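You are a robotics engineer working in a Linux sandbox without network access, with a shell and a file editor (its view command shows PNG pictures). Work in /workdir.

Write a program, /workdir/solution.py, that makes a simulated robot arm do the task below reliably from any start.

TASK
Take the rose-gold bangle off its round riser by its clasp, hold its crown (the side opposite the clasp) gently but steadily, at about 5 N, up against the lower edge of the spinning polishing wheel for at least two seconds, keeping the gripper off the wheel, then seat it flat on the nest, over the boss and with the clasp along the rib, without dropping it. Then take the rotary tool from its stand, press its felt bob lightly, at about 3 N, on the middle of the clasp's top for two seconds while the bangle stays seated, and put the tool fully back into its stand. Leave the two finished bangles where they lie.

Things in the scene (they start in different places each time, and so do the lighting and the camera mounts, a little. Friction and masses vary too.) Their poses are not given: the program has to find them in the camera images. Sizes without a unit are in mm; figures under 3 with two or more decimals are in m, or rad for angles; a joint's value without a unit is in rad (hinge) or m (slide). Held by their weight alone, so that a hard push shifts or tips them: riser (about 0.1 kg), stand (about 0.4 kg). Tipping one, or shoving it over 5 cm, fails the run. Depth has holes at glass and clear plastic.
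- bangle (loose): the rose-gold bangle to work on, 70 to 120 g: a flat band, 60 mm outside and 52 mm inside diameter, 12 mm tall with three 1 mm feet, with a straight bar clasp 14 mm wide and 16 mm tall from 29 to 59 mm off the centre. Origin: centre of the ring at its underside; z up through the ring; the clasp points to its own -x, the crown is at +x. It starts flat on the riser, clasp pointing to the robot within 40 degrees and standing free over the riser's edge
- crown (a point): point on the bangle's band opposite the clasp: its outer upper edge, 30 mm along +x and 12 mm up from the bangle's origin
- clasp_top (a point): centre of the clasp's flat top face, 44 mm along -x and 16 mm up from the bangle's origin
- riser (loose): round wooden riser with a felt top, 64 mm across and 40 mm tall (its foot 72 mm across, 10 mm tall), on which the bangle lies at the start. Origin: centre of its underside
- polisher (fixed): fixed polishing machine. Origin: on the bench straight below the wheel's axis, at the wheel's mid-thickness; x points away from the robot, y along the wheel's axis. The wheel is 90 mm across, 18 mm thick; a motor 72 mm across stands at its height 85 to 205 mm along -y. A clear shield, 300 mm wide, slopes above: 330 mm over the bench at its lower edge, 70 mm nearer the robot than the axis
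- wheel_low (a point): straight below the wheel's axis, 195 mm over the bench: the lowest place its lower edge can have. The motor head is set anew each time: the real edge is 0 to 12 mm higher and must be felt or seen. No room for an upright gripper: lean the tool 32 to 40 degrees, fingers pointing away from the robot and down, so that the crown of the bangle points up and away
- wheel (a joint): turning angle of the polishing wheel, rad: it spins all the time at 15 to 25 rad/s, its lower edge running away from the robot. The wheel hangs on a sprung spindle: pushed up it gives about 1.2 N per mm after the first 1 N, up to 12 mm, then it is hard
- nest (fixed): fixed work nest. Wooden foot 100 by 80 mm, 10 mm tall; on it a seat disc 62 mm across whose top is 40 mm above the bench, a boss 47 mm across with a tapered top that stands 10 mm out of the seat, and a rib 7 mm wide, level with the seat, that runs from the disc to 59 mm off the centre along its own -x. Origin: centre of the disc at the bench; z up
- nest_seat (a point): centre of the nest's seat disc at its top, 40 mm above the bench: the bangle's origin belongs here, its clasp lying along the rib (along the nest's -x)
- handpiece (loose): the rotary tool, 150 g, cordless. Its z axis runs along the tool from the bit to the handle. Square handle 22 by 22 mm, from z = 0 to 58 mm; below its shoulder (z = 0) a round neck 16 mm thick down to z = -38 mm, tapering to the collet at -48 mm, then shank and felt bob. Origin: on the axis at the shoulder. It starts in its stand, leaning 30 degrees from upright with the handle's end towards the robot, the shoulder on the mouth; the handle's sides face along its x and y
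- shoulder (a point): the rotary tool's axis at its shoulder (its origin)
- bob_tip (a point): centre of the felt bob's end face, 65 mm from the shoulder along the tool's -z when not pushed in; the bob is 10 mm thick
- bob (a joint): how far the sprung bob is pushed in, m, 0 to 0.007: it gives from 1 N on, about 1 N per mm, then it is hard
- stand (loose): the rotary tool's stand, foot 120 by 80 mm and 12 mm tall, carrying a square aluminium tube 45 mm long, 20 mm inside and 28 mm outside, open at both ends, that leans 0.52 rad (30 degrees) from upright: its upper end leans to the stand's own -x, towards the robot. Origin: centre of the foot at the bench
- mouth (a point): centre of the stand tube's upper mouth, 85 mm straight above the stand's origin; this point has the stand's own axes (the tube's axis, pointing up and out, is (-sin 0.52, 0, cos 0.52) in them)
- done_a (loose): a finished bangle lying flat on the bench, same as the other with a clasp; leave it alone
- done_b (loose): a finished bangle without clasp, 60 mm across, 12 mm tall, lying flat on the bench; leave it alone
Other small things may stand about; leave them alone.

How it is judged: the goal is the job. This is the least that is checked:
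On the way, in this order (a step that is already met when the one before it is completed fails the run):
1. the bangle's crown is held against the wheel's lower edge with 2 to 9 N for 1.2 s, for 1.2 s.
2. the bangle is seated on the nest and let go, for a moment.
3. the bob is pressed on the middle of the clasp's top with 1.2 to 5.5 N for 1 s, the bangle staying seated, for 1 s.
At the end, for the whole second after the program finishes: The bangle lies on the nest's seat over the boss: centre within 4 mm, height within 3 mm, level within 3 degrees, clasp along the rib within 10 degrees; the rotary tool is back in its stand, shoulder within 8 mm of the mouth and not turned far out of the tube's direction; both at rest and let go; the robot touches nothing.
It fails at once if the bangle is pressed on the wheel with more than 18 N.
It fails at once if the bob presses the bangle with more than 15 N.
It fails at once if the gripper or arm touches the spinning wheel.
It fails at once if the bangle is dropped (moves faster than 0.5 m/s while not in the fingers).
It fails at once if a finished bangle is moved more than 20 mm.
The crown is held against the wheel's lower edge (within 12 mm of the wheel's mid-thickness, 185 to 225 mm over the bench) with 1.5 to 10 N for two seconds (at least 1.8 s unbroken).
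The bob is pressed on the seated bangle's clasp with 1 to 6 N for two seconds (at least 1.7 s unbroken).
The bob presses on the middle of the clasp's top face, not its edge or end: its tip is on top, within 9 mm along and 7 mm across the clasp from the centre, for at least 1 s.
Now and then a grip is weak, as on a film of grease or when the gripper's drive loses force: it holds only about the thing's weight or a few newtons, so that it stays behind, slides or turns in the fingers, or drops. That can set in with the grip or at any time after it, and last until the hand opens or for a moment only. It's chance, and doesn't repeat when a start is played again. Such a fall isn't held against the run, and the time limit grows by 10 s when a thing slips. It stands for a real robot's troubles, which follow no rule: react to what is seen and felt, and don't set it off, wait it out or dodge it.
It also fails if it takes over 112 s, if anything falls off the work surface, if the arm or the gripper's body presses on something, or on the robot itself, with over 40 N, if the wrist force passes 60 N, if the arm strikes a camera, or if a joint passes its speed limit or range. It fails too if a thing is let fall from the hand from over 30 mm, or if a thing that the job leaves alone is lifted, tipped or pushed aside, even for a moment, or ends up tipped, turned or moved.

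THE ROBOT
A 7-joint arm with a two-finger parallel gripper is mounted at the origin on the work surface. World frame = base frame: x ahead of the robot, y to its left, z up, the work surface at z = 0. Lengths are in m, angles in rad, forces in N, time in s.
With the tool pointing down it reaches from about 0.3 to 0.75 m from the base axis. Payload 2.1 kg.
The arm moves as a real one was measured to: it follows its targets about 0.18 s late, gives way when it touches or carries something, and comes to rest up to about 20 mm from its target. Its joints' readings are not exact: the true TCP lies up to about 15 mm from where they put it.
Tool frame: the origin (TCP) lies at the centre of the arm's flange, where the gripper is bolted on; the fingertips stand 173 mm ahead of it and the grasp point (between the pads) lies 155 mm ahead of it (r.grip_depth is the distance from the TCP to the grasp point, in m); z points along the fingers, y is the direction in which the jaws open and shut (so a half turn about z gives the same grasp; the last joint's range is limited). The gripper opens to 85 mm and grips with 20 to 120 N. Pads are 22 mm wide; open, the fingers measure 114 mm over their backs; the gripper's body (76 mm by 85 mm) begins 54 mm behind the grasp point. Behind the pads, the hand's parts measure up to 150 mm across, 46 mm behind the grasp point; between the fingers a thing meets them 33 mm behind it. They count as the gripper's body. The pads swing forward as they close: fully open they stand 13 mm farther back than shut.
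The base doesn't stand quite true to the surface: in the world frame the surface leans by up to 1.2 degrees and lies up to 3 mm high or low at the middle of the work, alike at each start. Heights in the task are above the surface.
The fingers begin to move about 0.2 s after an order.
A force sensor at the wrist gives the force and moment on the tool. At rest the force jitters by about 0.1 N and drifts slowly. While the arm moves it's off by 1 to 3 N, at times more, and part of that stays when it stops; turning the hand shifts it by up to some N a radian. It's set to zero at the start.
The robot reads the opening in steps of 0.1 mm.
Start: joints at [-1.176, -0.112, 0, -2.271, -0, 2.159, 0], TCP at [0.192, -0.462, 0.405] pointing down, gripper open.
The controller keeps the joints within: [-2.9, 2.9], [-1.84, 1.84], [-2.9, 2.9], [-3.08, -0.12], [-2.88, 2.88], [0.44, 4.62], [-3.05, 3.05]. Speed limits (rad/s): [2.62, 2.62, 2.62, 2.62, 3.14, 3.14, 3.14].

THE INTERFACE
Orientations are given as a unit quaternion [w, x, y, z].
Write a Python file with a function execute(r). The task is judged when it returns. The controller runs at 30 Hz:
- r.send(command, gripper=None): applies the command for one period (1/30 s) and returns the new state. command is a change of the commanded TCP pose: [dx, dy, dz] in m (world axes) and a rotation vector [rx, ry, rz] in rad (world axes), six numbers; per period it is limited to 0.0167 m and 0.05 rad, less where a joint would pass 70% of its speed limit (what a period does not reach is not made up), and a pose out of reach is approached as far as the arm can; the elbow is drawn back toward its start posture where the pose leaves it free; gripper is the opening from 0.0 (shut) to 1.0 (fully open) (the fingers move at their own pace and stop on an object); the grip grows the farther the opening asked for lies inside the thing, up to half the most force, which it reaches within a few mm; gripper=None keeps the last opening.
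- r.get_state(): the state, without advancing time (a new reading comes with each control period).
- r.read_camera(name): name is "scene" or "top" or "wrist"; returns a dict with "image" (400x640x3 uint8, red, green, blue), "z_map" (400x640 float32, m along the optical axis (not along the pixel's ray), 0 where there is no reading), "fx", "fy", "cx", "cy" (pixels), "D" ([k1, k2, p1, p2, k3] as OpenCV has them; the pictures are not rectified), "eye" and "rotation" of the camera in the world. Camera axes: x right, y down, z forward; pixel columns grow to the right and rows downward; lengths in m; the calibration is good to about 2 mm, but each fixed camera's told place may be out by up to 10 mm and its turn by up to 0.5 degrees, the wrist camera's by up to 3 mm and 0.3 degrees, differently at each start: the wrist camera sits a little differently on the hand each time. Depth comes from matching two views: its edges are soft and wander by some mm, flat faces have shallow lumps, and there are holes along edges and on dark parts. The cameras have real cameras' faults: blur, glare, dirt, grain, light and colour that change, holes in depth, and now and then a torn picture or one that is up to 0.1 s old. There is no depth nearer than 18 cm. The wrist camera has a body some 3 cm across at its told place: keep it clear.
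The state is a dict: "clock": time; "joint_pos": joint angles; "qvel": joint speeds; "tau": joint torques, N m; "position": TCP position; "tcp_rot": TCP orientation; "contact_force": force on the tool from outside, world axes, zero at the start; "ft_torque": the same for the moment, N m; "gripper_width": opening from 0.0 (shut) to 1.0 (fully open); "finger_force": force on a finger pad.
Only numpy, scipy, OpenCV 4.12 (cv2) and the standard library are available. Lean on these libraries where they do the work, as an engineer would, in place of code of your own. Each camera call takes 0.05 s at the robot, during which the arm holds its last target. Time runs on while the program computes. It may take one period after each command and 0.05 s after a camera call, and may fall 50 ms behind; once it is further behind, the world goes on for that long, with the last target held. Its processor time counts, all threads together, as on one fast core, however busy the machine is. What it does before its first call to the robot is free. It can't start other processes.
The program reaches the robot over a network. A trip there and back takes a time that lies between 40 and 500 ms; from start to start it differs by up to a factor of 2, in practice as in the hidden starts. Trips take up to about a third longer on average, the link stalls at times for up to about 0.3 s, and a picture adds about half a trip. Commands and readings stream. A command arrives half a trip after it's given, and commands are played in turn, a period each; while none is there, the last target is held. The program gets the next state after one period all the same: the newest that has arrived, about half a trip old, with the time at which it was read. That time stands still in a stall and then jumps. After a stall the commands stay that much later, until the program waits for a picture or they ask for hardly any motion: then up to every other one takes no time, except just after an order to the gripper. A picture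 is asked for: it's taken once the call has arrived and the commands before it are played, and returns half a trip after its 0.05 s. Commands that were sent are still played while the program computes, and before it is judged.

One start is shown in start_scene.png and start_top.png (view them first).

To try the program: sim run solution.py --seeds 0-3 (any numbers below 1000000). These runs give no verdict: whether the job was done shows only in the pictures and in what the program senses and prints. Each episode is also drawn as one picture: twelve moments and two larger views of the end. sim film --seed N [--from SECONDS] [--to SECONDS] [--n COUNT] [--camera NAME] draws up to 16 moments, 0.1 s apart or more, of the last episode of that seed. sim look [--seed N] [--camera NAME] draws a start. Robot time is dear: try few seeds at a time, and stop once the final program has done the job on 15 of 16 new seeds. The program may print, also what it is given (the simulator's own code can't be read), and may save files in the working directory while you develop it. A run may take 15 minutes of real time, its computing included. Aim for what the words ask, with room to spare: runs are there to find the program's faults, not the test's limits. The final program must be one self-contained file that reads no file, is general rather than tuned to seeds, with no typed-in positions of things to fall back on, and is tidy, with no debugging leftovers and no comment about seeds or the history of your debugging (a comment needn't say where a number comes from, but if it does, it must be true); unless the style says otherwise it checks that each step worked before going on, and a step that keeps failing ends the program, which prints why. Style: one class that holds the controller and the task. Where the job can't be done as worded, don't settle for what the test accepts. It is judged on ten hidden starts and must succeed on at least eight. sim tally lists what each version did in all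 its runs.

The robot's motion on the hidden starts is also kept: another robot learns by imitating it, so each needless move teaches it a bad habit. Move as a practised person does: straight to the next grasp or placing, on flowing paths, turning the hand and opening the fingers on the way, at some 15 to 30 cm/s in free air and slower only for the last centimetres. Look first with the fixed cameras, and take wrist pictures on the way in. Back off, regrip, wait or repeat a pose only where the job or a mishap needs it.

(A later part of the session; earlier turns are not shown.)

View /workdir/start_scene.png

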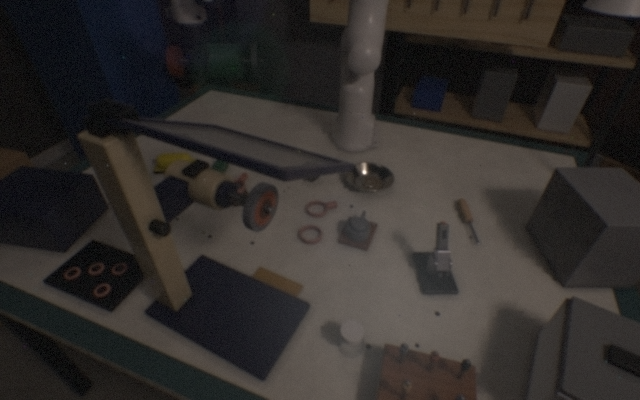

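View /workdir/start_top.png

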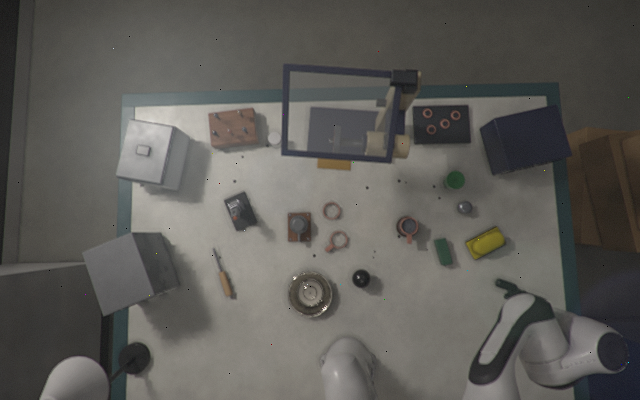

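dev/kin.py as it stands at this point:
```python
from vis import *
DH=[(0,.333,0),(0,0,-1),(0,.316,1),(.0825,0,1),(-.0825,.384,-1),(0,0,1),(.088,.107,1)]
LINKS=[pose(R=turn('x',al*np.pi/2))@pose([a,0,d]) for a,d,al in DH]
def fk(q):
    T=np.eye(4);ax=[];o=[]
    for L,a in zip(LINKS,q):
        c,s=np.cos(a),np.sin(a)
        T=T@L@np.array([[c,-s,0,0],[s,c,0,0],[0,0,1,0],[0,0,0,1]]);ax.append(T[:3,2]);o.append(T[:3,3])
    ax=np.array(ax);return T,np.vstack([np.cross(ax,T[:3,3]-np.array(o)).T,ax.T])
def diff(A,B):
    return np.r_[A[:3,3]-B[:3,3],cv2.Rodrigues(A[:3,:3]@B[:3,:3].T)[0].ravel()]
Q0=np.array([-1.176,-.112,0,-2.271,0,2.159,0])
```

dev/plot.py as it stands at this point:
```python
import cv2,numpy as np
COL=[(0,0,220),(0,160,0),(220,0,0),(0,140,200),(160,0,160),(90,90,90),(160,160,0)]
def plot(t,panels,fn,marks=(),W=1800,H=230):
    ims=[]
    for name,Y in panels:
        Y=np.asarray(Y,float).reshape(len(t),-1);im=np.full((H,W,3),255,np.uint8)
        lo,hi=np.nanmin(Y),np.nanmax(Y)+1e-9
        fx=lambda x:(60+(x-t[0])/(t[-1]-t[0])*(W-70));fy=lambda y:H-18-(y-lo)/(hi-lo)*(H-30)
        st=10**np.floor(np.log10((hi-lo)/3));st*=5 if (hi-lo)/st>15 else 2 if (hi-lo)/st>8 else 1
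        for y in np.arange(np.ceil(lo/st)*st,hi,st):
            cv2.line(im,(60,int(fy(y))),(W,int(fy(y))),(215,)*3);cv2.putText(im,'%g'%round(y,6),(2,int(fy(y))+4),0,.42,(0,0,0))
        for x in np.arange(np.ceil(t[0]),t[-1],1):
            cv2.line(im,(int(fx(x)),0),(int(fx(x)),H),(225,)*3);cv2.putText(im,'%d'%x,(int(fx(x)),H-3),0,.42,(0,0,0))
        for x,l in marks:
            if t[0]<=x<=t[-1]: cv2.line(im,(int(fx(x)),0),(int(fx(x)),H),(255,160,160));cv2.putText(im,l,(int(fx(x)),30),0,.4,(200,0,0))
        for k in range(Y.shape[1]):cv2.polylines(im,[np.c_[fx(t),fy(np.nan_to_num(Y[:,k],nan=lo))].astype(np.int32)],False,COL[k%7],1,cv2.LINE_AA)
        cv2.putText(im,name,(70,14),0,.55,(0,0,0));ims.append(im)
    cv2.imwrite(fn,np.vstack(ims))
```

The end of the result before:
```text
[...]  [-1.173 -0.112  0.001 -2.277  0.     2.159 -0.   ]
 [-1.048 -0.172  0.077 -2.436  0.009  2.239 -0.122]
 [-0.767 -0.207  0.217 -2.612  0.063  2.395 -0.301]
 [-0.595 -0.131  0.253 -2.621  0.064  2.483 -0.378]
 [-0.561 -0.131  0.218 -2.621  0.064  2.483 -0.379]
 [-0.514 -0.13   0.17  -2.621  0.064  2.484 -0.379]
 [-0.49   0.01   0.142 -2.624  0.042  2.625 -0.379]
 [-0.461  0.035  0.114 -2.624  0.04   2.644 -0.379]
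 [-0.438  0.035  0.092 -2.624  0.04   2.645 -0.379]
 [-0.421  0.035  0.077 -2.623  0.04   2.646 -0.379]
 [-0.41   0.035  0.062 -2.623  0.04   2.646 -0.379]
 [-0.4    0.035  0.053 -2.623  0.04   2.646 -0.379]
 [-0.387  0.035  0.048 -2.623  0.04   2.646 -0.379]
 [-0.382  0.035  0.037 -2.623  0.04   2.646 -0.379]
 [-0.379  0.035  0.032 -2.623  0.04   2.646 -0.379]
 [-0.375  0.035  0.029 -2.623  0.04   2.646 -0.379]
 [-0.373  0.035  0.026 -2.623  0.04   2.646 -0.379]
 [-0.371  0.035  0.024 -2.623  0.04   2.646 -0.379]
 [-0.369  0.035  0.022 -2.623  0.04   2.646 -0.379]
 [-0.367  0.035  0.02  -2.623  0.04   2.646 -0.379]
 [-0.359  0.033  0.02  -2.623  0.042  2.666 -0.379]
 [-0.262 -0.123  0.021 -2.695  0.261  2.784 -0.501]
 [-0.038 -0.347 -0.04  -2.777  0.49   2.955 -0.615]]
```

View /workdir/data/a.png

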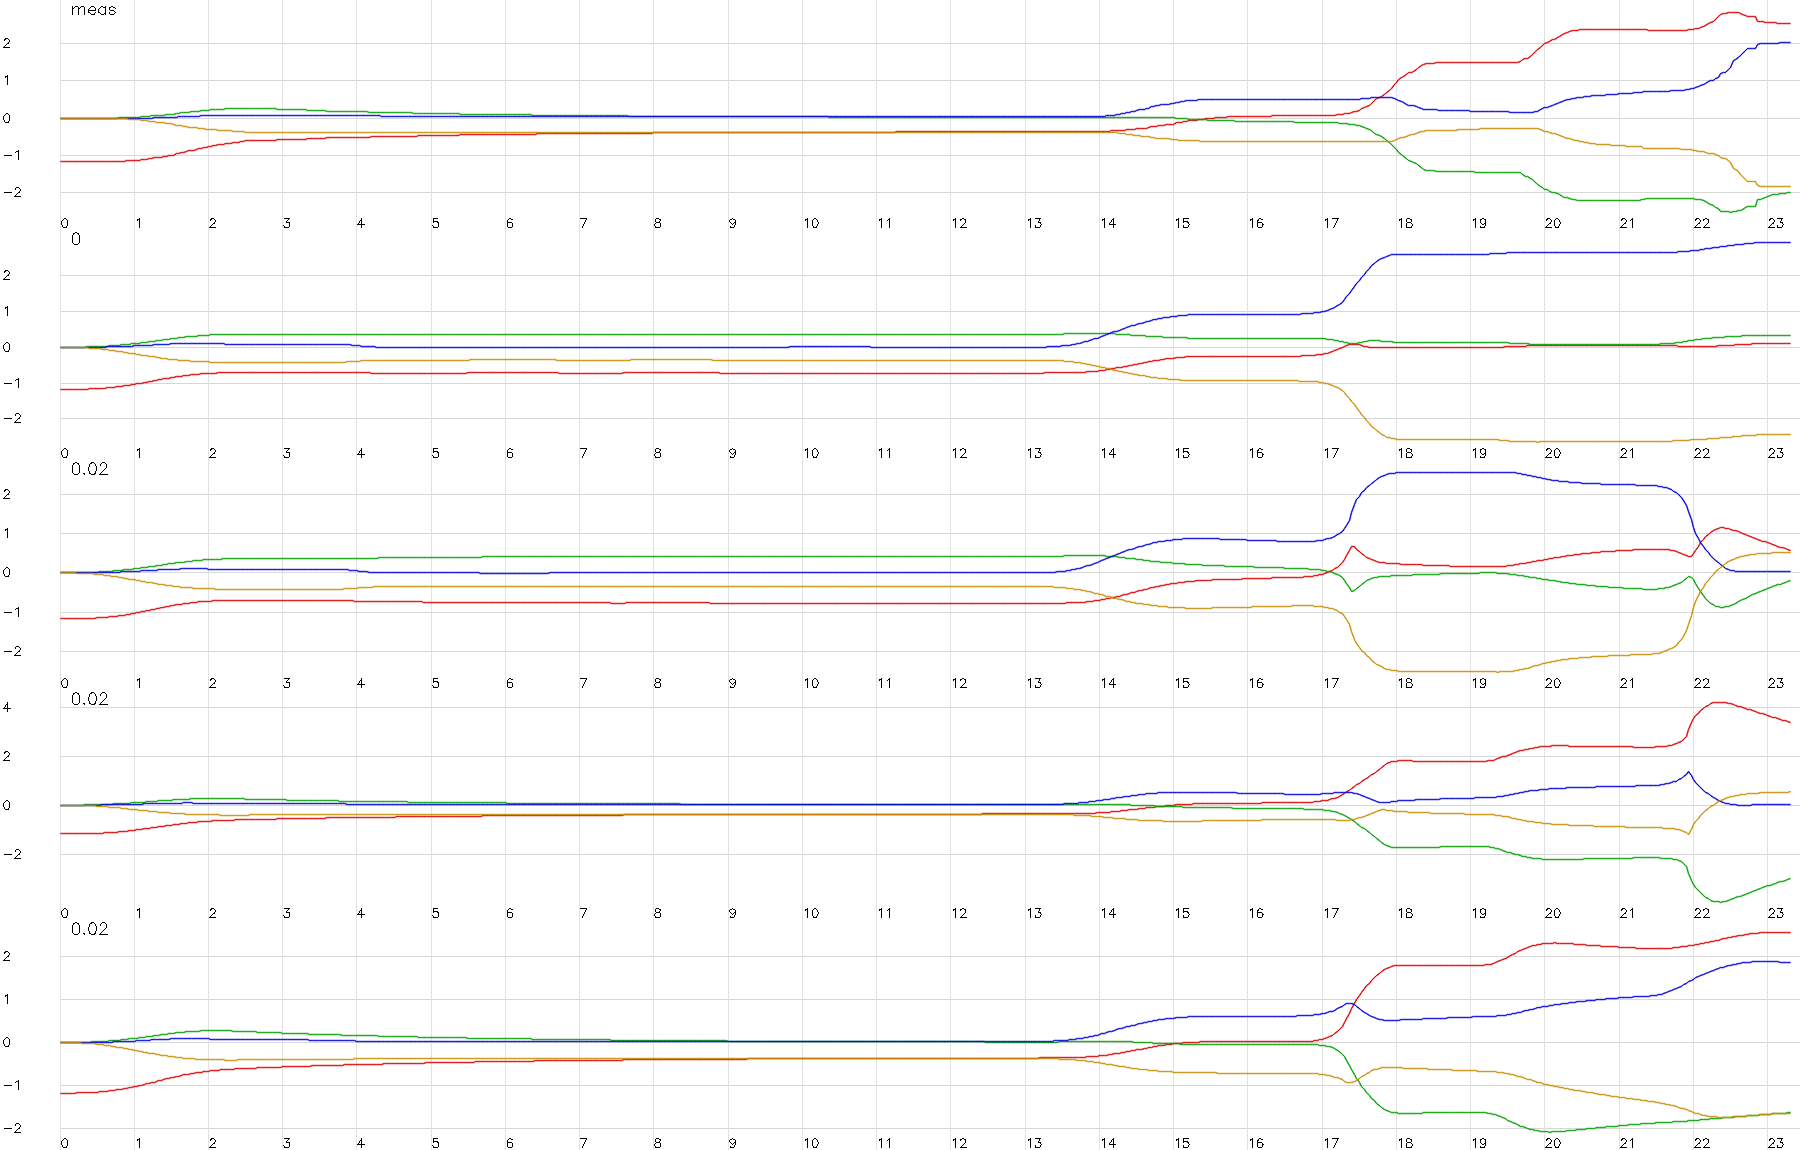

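```bash
cd /workdir; cat > dev/t4.py <<'E'
import sys,pickle,time; sys.path.insert(0,'dev')
from kin import *;from plot import plot
np.set_printoptions(precision=4,suppress=True,linewidth=160)
D=[]
for k in range(3):
    L=pickle.load(open(f'data/ex{k}.pkl','rb'))['log'][:640]
    t=np.array([s['clock'] for _,s,_ in L]);C=np.array([T for T,_,_ in L]);Q=np.array([s['joint_pos'] for _,s,_ in L])
    C=np.array([pose(c[:3,3]+fk(Q0)[0][:3,3]-C[0,:3,3],c[:3,:3]@C[0,:3,:3].T@fk(Q0)[0][:3,:3]) for c in C])
    D.append((t,C,Q,np.array([s['qvel'] for _,s,_ in L]),np.array([s['tau'] for _,s,_ in L])))
def sim(C,W,lam=1e-4):
    q=Q0.copy();o=[]
    for T in C:
        for it in range(2):
            F,J=fk(q);Ji=J.T@np.linalg.inv(J@J.T+lam*np.eye(6))
            q=q+Ji@diff(T,F)+(it==0)*(np.eye(7)-Ji@J)@(W*(Q0-q))
        o.append(q)
    return np.array(o)
def res(W):
    r=[]
    for t,C,Q,_,_ in D:
        q=sim(C,W);r.append((q[:-12]-Q[12:])[::3].ravel())
    return np.concatenate(r)
x=least_squares(res,np.array([0,1,1,1,1,1,0])*.02,x_scale=.01,loss='soft_l1',f_scale=.02,max_nfev=8);print(x.x,x.cost,np.std(x.fun))
for k in(.015,.0167,.02,.025):print(k,np.std(res(np.array([0,1,1,1,1,1,0])*k)))
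t,C,Q,V,TAU=D[0];q=sim(C,x.x)
plot(np.arange(628)/30,[('e%d'%j,np.c_[np.clip(q[:-12,j]-Q[12:,j],-.06,.06),np.clip(V[12:,j],-.02,.02)]) for j in range(7)],'data/a.png')
E
python3 dev/t4.py
```

View /workdir/data/a.png

```text
[-0.0003  0.0792  0.0192  0.166   0.0264  0.0263  0.0046] 0.9260185430615139 0.03711665506788003
0.015 0.04067210548170241
0.0167 0.04000918443666635
0.02 0.04077096851558264
0.025 0.04451491611761389
```

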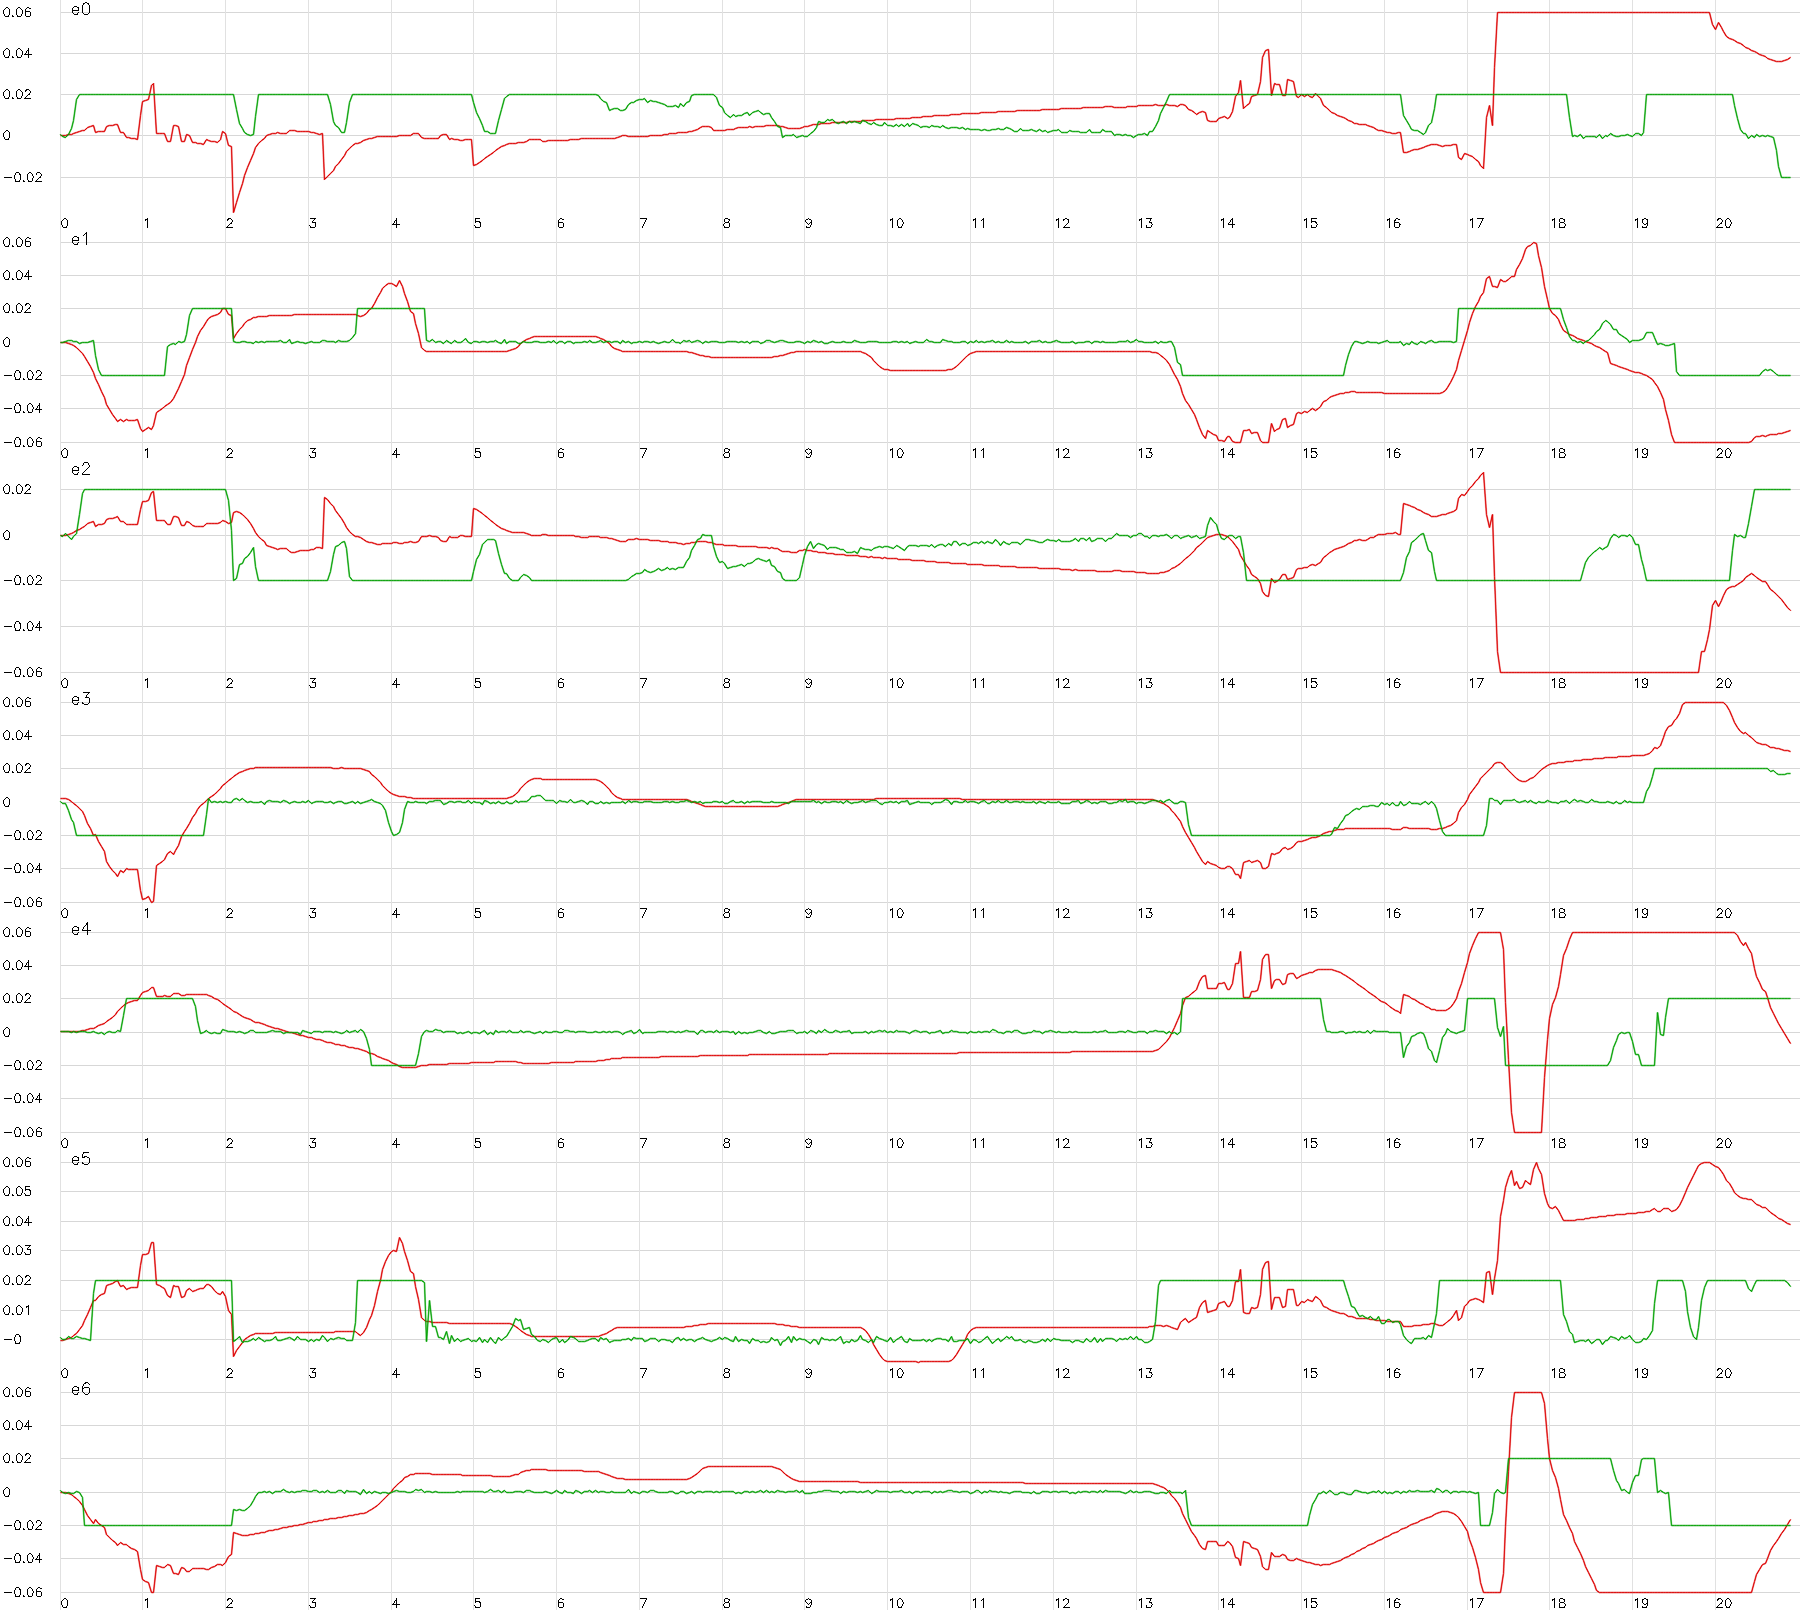

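```bash
cd /workdir; cat > dev/t5.py <<'E'
exec(open('dev/t4.py').read().split('def res')[0])
Kq=np.array([40,30,50,25,35,25,10.]);Kx=np.array([750,750,750,15,15,15.])
Dq=np.array([4,6,5,5,3,2,1.]);Dx=np.array([37,37,37,2,2,2.])
t,C,Q,V,TAU=D[0];q=sim(C,np.array([0,1,1,1,1,1,0])*.0167)
for a,b in((170,195),(195,225),(225,260),(260,290),(290,320),(320,360)):
    J=fk(Q[a])[1];K=J.T@np.diag(Kx)@J+np.diag(Kq)
    e=(q[b-8]-Q[b])-(q[a-8]-Q[a])
    print((TAU[b-2:b+1].mean(0)-TAU[a-2:a+1].mean(0)).round(2),(K@e).round(2),(J@e*1e3).round(1))
P=[]
for (t,C,Q,V,TAU),dl in zip(D[:1],[7]):
    q=sim(C,np.array([0,1,1,1,1,1,0])*.0167);o=[]
    for i in range(dl,640):
        F,J=fk(Q[i]);Ji=np.linalg.pinv(J)
        e=diff(C[i-dl],F);n=(np.eye(7)-Ji@J)@(q[i-dl]-Q[i])
        o.append(J.T@(Kx*e-Dx*(J@V[i]))+Kq*(Ji@e+n)-Dq*V[i])
    o=np.array(o)
plot(np.arange(640-dl)/30,[('e%d'%j,np.c_[np.clip(o[:,j],-3,3),np.clip(V[dl:,j]*20,-.5,.5)]) for j in range(7)],'data/a.png')
E
python3 dev/t5.py
```

View /workdir/data/a.png

```text
[ 0.01  0.13 -0.    0.78  0.03 -0.01  0.08] [ 0.22  0.16 -0.27  1.2   0.01  0.11  0.08] [ 3.2 -1.  -0.3  1.1  1.7 -2.9]
[-0.01 -0.19 -0.02 -0.95  0.07 -0.07 -0.09] [ 0.13 -0.01 -0.16 -1.45  0.1  -0.22 -0.1 ] [-3.6  1.2  0.   0.7 -0.4  2.7]
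[ 0.04 -0.09  0.02 -0.3   0.12 -0.02  0.19] [ 0.28 -0.03 -0.2  -0.51  0.15 -0.08  0.19] [-1.1  0.9  0.1  0.2 -0.  -7.7]
[-0.04  0.05 -0.03  0.31 -0.06  0.01 -0.19] [ 0.11  0.01 -0.25  0.52 -0.07  0.08 -0.21] [ 1.1 -0.9 -0.   0.3 -0.3  7.6]
[-0.   -1.06 -0.03  0.56  0.   -0.13 -0.01] [ 0.14 -1.63 -0.24  1.04  0.04 -0.03 -0.01] [ 0.  -0.1  4.   0.3 -0.1 -0.1]
[ 0.01  1.02  0.01 -0.58  0.03  0.16  0.01] [ 0.21  1.63 -0.27 -1.05  0.02  0.03  0.  ] [-0.1  0.  -4.  -0.1  0.  -0.2]
```

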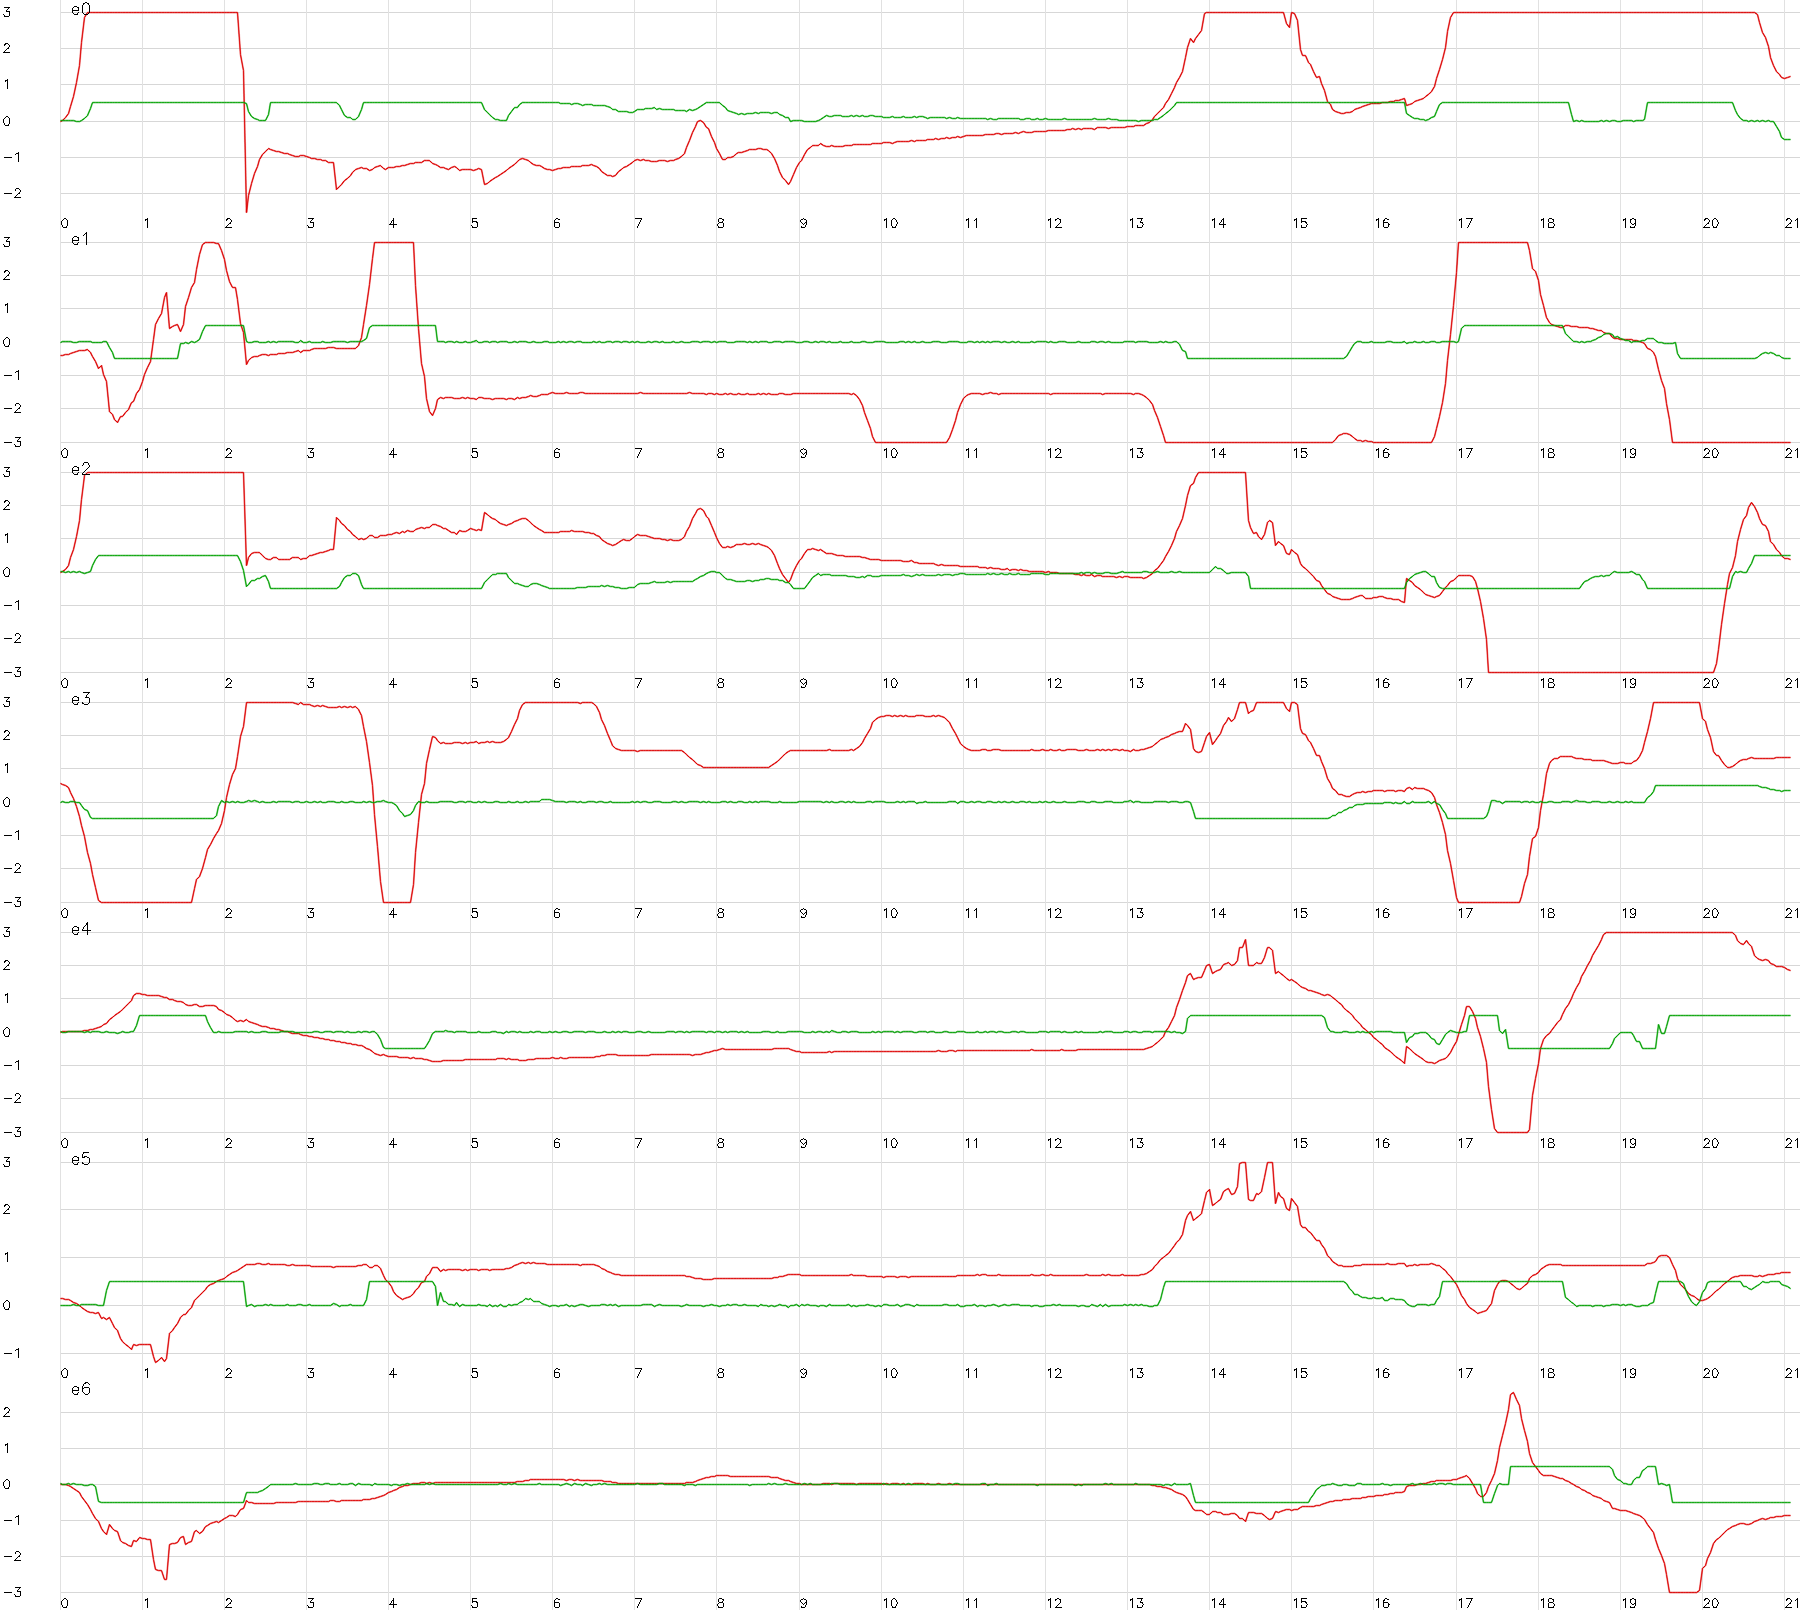

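```bash
cd /workdir; cat > dev/t6.py <<'E'
import sys,pickle,time; sys.path.insert(0,'dev')
from kin import *;from plot import plot
np.set_printoptions(precision=3,suppress=True,linewidth=160)
def greg(q):
    T=np.eye(4);Ts=[]
    for L,a in zip(LINKS,q):
        T=T@L@pose(R=turn('z',a));Ts.append(T)
    Y=np.zeros((7,28))
    for i in range(7):
        for j in range(i+1):
            w=np.cross(UP,Ts[j][:3,2])*9.81
            Y[j,4*i]=w@(Ts[i][:3,3]-Ts[j][:3,3]);Y[j,4*i+1:4*i+4]=w@Ts[i][:3,:3]
    return Y
for ks in([0],[1],[2],[0,1,2]):
  A=[];b=[];JJ=[]
  for k in ks:
    L=pickle.load(open(f'data/ex{k}.pkl','rb'))['log']
    t=np.array([s['clock'] for _,s,_ in L]);Q,V,TAU=[np.array([s[n] for _,s,_ in L]) for n in('joint_pos','qvel','tau')]
    _,u=np.unique(t,return_index=True);t,Q,V,TAU=t[u],Q[u],V[u],TAU[u]
    Ac=np.gradient(V,t,axis=0)
    for i in range(len(t)):
        if abs(Ac[i]).max()>.8:continue
        Y=np.c_[greg(Q[i]),np.diag(np.sign(V[i])),np.diag(V[i]),np.diag(Ac[i])]
        m=abs(V[i])>.006;A.append(Y[m]);b.append(TAU[i][m]);JJ.append(np.arange(7)[m])
  A=np.vstack(A);b=np.concatenate(b);JJ=np.concatenate(JJ);w=np.linalg.lstsq(A,b,rcond=1e-6)[0];r=A@w-b
  print(w[28:].reshape(3,7),[round(r[JJ==j].std(),2) for j in range(7)])
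np.save('data/grav.npy',w[:28])
# stiffness: tau-g vs K e at rest-ish samples
exec(open('dev/t4.py').read().split('def res')[0])
A=[];b=[]
for t,C,Q,V,TAU in D:
    for i in range(25,640):
        if abs(diff(C[i],C[i-14])).max()>1e-4 or abs(V[i]).max()>.05:continue
        F,J=fk(Q[i]);e=diff(C[i],F);Ji=np.linalg.pinv(J)
        n=np.linalg.svd(J)[2][-1];y=TAU[i]-greg(Q[i])@w[:28]
        Y=np.c_[J[:3].T@e[:3],J[3:].T@e[3:],np.diag(Ji@e),J[2],J[2]*0+np.cross(F[:3,2],UP)@J[3:]]
        nn=np.array([40,30,50,25,35,25,10.])*n;nn/=np.linalg.norm(nn);P=np.eye(7)-np.outer(nn,nn)
        A.append(P@Y);b.append(P@y)
A=np.vstack(A);b=np.concatenate(b);x=np.linalg.lstsq(A,b,rcond=None)[0];print(x,np.std(A@x-b),np.std(b))
E
python3 dev/t6.py
```

```text
[[ 0.615  1.105  0.858  0.946  0.818  0.591  0.508]
 [-0.017  0.397 -0.326 -0.058  0.216  0.028  0.116]
 [ 0.839  1.09   1.099  0.439  0.054  0.051  0.033]] [np.float64(0.28), np.float64(0.16), np.float64(0.22), np.float64(0.13), np.float64(0.03), np.float64(0.05), np.float64(0.02)]
[[ 0.33   1.053  0.865  1.096  0.837  0.547  0.522]
 [ 1.499  0.718 -1.089 -0.704  0.115  0.045  0.091]
 [ 0.777  1.34   0.674  0.371  0.103  0.018  0.043]] [np.float64(0.29), np.float64(0.18), np.float64(0.26), np.float64(0.16), np.float64(0.03), np.float64(0.05), np.float64(0.02)]
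[[ 0.457  0.952  0.866  1.092  0.856  0.539  0.497]
 [ 0.787  0.814 -0.524 -0.667  0.167  0.064  0.215]
 [ 0.754  1.346  0.731  0.379  0.154  0.018  0.062]] [np.float64(0.29), np.float64(0.25), np.float64(0.23), np.float64(0.15), np.float64(0.06), np.float64(0.06), np.float64(0.02)]
[[ 0.476  1.06   0.859  1.013  0.824  0.572  0.505]
 [ 0.684  0.65  -0.958 -0.331  0.175  0.073  0.124]
 [ 0.792  1.271  0.86   0.408  0.07   0.029  0.047]] [np.float64(0.3), np.float64(0.18), np.float64(0.25), np.float64(0.16), np.float64(0.03), np.float64(0.05), np.float64(0.02)]
[581.3249  12.5439  -3.6661  21.9092   5.9305   6.7787  36.8256  46.7424  12.5719  -3.3687   0.2108] 0.12733798881027772 0.44425496945536297
```

```bash
cd /workdir; cat > dev/t7.py <<'E'
import sys,pickle,time; sys.path.insert(0,'dev')
from kin import *
np.set_printoptions(precision=2,suppress=True,linewidth=160)
DOWN=np.diag([1.,-1,-1]);W=np.array([0,1,1,1,1,1,0])*.0167
def ik(T,q,n=30,k=10):
    for it in range(n):
        F,J=fk(q);Ji=J.T@np.linalg.inv(J@J.T+1e-4*np.eye(6));q=q+Ji@diff(T,F)*.7+(np.eye(7)-Ji@J)@(k*W*(Q0-q))
    return q
for lean in (0,15,25,30,35,39):
  print('lean',lean)
  for z in (.09,.12,.15,.18,.22):
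    s=''
    for r in (.42,.46,.5,.54,.57,.6,.63):
        T=pose([r,0,z],turn('y',-np.radians(lean))@DOWN)@pose([0,0,-.155]);q=ik(T,np.array([0,0,0,-2.3,0,2.5,0]))
        J=fk(q)[1];n=np.linalg.svd(J)[2][-1]
        s+=' | %.3f q2 %5.2f q6 %.2f'%(np.linalg.svd(J)[1][-1],q[1],q[5])
    print(z,s)
E
python3 dev/t7.py
```

```text
lean 0
0.09  | 0.215 q2 -0.02 q6 2.65 | 0.229 q2  0.08 q6 2.61 | 0.228 q2  0.17 q6 2.57 | 0.220 q2  0.26 q6 2.52 | 0.211 q2  0.33 q6 2.48 | 0.200 q2  0.40 q6 2.44 | 0.188 q2  0.48 q6 2.39
0.12  | 0.217 q2 -0.10 q6 2.55 | 0.230 q2  0.00 q6 2.53 | 0.228 q2  0.10 q6 2.49 | 0.219 q2  0.20 q6 2.45 | 0.210 q2  0.28 q6 2.42 | 0.199 q2  0.35 q6 2.37 | 0.187 q2  0.43 q6 2.33
0.15  | 0.220 q2 -0.17 q6 2.46 | 0.230 q2 -0.06 q6 2.44 | 0.227 q2  0.04 q6 2.42 | 0.217 q2  0.15 q6 2.38 | 0.208 q2  0.22 q6 2.35 | 0.197 q2  0.30 q6 2.31 | 0.185 q2  0.38 q6 2.27
0.18  | 0.223 q2 -0.24 q6 2.37 | 0.230 q2 -0.12 q6 2.36 | 0.225 q2 -0.01 q6 2.34 | 0.215 q2  0.10 q6 2.31 | 0.206 q2  0.18 q6 2.28 | 0.195 q2  0.26 q6 2.25 | 0.183 q2  0.34 q6 2.20
0.22  | 0.227 q2 -0.31 q6 2.25 | 0.229 q2 -0.19 q6 2.25 | 0.222 q2 -0.07 q6 2.24 | 0.212 q2  0.04 q6 2.21 | 0.202 q2  0.12 q6 2.19 | 0.191 q2  0.21 q6 2.16 | 0.178 q2  0.30 q6 2.12
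lean 15
0.09  | 0.087 q2 -0.07 q6 3.06 | 0.097 q2  0.02 q6 3.03 | 0.124 q2  0.11 q6 2.99 | 0.157 q2  0.19 q6 2.94 | 0.183 q2  0.26 q6 2.90 | 0.208 q2  0.32 q6 2.86 | 0.213 q2  0.39 q6 2.82
0.12  | 0.160 q2 -0.18 q6 2.95 | 0.147 q2 -0.08 q6 2.93 | 0.154 q2  0.02 q6 2.90 | 0.175 q2  0.12 q6 2.86 | 0.196 q2  0.19 q6 2.83 | 0.218 q2  0.26 q6 2.79 | 0.213 q2  0.33 q6 2.75
0.15  | 0.178 q2 -0.28 q6 2.83 | 0.198 q2 -0.16 q6 2.83 | 0.193 q2 -0.06 q6 2.81 | 0.202 q2  0.05 q6 2.78 | 0.215 q2  0.12 q6 2.76 | 0.221 q2  0.19 q6 2.72 | 0.212 q2  0.27 q6 2.69
0.18  | 0.183 q2 -0.37 q6 2.72 | 0.206 q2 -0.24 q6 2.73 | 0.225 q2 -0.13 q6 2.72 | 0.230 q2 -0.02 q6 2.70 | 0.227 q2  0.06 q6 2.68 | 0.220 q2  0.14 q6 2.65 | 0.211 q2  0.21 q6 2.62
0.22  | 0.192 q2 -0.47 q6 2.58 | 0.213 q2 -0.33 q6 2.60 | 0.228 q2 -0.21 q6 2.61 | 0.229 q2 -0.09 q6 2.59 | 0.224 q2 -0.01 q6 2.58 | 0.217 q2  0.07 q6 2.56 | 0.208 q2  0.15 q6 2.53
lean 25
0.09  | 0.061 q2 -0.03 q6 3.38 | 0.047 q2  0.05 q6 3.34 | 0.054 q2  0.13 q6 3.29 | 0.078 q2  0.20 q6 3.24 | 0.100 q2  0.26 q6 3.20 | 0.123 q2  0.32 q6 3.16 | 0.146 q2  0.38 q6 3.11
0.12  | 0.069 q2 -0.17 q6 3.25 | 0.027 q2 -0.06 q6 3.23 | 0.022 q2  0.03 q6 3.20 | 0.059 q2  0.11 q6 3.16 | 0.087 q2  0.18 q6 3.12 | 0.114 q2  0.24 q6 3.09 | 0.141 q2  0.31 q6 3.05
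0.15  | 0.130 q2 -0.29 q6 3.12 | 0.090 q2 -0.18 q6 3.12 | 0.068 q2 -0.07 q6 3.10 | 0.076 q2  0.03 q6 3.07 | 0.095 q2  0.10 q6 3.05 | 0.119 q2  0.17 q6 3.01 | 0.144 q2  0.24 q6 2.98
0.18  | 0.153 q2 -0.41 q6 3.00 | 0.150 q2 -0.28 q6 3.01 | 0.122 q2 -0.16 q6 3.00 | 0.113 q2 -0.05 q6 2.99 | 0.120 q2  0.03 q6 2.96 | 0.136 q2  0.10 q6 2.94 | 0.156 q2  0.17 q6 2.91
0.22  | 0.161 q2 -0.54 q6 2.83 | 0.186 q2 -0.39 q6 2.86 | 0.186 q2 -0.26 q6 2.87 | 0.168 q2 -0.14 q6 2.87 | 0.165 q2 -0.06 q6 2.85 | 0.170 q2  0.02 q6 2.83 | 0.182 q2  0.10 q6 2.81
lean 30
0.09  | 0.108 q2  0.03 q6 3.56 | 0.100 q2  0.10 q6 3.51 | 0.094 q2  0.16 q6 3.46 | 0.096 q2  0.23 q6 3.40 | 0.103 q2  0.28 q6 3.36 | 0.114 q2  0.34 q6 3.31 | 0.129 q2  0.39 q6 3.26
0.12  | 0.080 q2 -0.13 q6 3.43 | 0.058 q2 -0.03 q6 3.40 | 0.046 q2  0.05 q6 3.36 | 0.053 q2  0.13 q6 3.31 | 0.069 q2  0.19 q6 3.28 | 0.089 q2  0.25 q6 3.24 | 0.111 q2  0.31 q6 3.20
0.15  | 0.100 q2 -0.27 q6 3.29 | 0.060 q2 -0.16 q6 3.28 | 0.021 q2 -0.05 q6 3.26 | 0.019 q2  0.04 q6 3.23 | 0.047 q2  0.11 q6 3.20 | 0.074 q2  0.17 q6 3.16 | 0.101 q2  0.24 q6 3.13
0.18  | 0.139 q2 -0.41 q6 3.15 | 0.109 q2 -0.27 q6 3.16 | 0.072 q2 -0.15 q6 3.16 | 0.053 q2 -0.05 q6 3.13 | 0.059 q2  0.03 q6 3.11 | 0.079 q2  0.10 q6 3.09 | 0.103 q2  0.17 q6 3.05
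0.22  | 0.146 q2 -0.56 q6 2.97 | 0.172 q2 -0.40 q6 3.01 | 0.140 q2 -0.27 q6 3.02 | 0.115 q2 -0.15 q6 3.01 | 0.107 q2 -0.07 q6 3.00 | 0.112 q2  0.01 q6 2.98 | 0.125 q2  0.09 q6 2.96
lean 35
0.09  | 0.136 q2  0.11 q6 3.75 | 0.138 q2  0.16 q6 3.69 | 0.134 q2  0.21 q6 3.62 | 0.131 q2  0.27 q6 3.56 | 0.130 q2  0.32 q6 3.51 | 0.131 q2  0.36 q6 3.46 | 0.136 q2  0.41 q6 3.41
0.12  | 0.109 q2 -0.06 q6 3.61 | 0.104 q2  0.02 q6 3.57 | 0.097 q2  0.09 q6 3.53 | 0.093 q2  0.17 q6 3.48 | 0.095 q2  0.22 q6 3.44 | 0.100 q2  0.28 q6 3.39 | 0.110 q2  0.33 q6 3.35
0.15  | 0.096 q2 -0.22 q6 3.47 | 0.077 q2 -0.12 q6 3.45 | 0.059 q2 -0.02 q6 3.42 | 0.050 q2  0.06 q6 3.39 | 0.055 q2  0.13 q6 3.35 | 0.067 q2  0.19 q6 3.32 | 0.084 q2  0.25 q6 3.28
0.18  | 0.120 q2 -0.38 q6 3.32 | 0.086 q2 -0.24 q6 3.33 | 0.050 q2 -0.13 q6 3.31 | 0.015 q2 -0.03 q6 3.29 | 0.015 q2  0.04 q6 3.27 | 0.040 q2  0.11 q6 3.24 | 0.066 q2  0.18 q6 3.21
0.22  | 0.132 q2 -0.55 q6 3.12 | 0.140 q2 -0.40 q6 3.16 | 0.101 q2 -0.26 q6 3.17 | 0.066 q2 -0.15 q6 3.16 | 0.051 q2 -0.06 q6 3.15 | 0.053 q2  0.01 q6 3.13 | 0.070 q2  0.09 q6 3.10
lean 39
0.09  | 0.134 q2  0.19 q6 3.91 | 0.156 q2  0.22 q6 3.84 | 0.158 q2  0.26 q6 3.76 | 0.156 q2  0.31 q6 3.69 | 0.154 q2  0.35 q6 3.64 | 0.153 q2  0.40 q6 3.59 | 0.152 q2  0.44 q6 3.54
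0.12  | 0.126 q2  0.01 q6 3.77 | 0.130 q2  0.07 q6 3.72 | 0.129 q2  0.14 q6 3.66 | 0.126 q2  0.20 q6 3.61 | 0.124 q2  0.25 q6 3.56 | 0.124 q2  0.30 q6 3.52 | 0.126 q2  0.36 q6 3.47
0.15  | 0.106 q2 -0.17 q6 3.62 | 0.102 q2 -0.07 q6 3.60 | 0.096 q2  0.02 q6 3.56 | 0.090 q2  0.10 q6 3.52 | 0.088 q2  0.16 q6 3.48 | 0.090 q2  0.21 q6 3.44 | 0.096 q2  0.27 q6 3.40
0.18  | 0.107 q2 -0.33 q6 3.46 | 0.089 q2 -0.21 q6 3.46 | 0.069 q2 -0.10 q6 3.45 | 0.053 q2 -0.01 q6 3.42 | 0.049 q2  0.06 q6 3.39 | 0.053 q2  0.13 q6 3.36 | 0.066 q2  0.19 q6 3.33
0.22  | 0.122 q2 -0.53 q6 3.25 | 0.118 q2 -0.38 q6 3.29 | 0.082 q2 -0.25 q6 3.30 | 0.045 q2 -0.13 q6 3.29 | 0.018 q2 -0.05 q6 3.27 | 0.011 q2  0.02 q6 3.25 | 0.037 q2  0.10 q6 3.23
```

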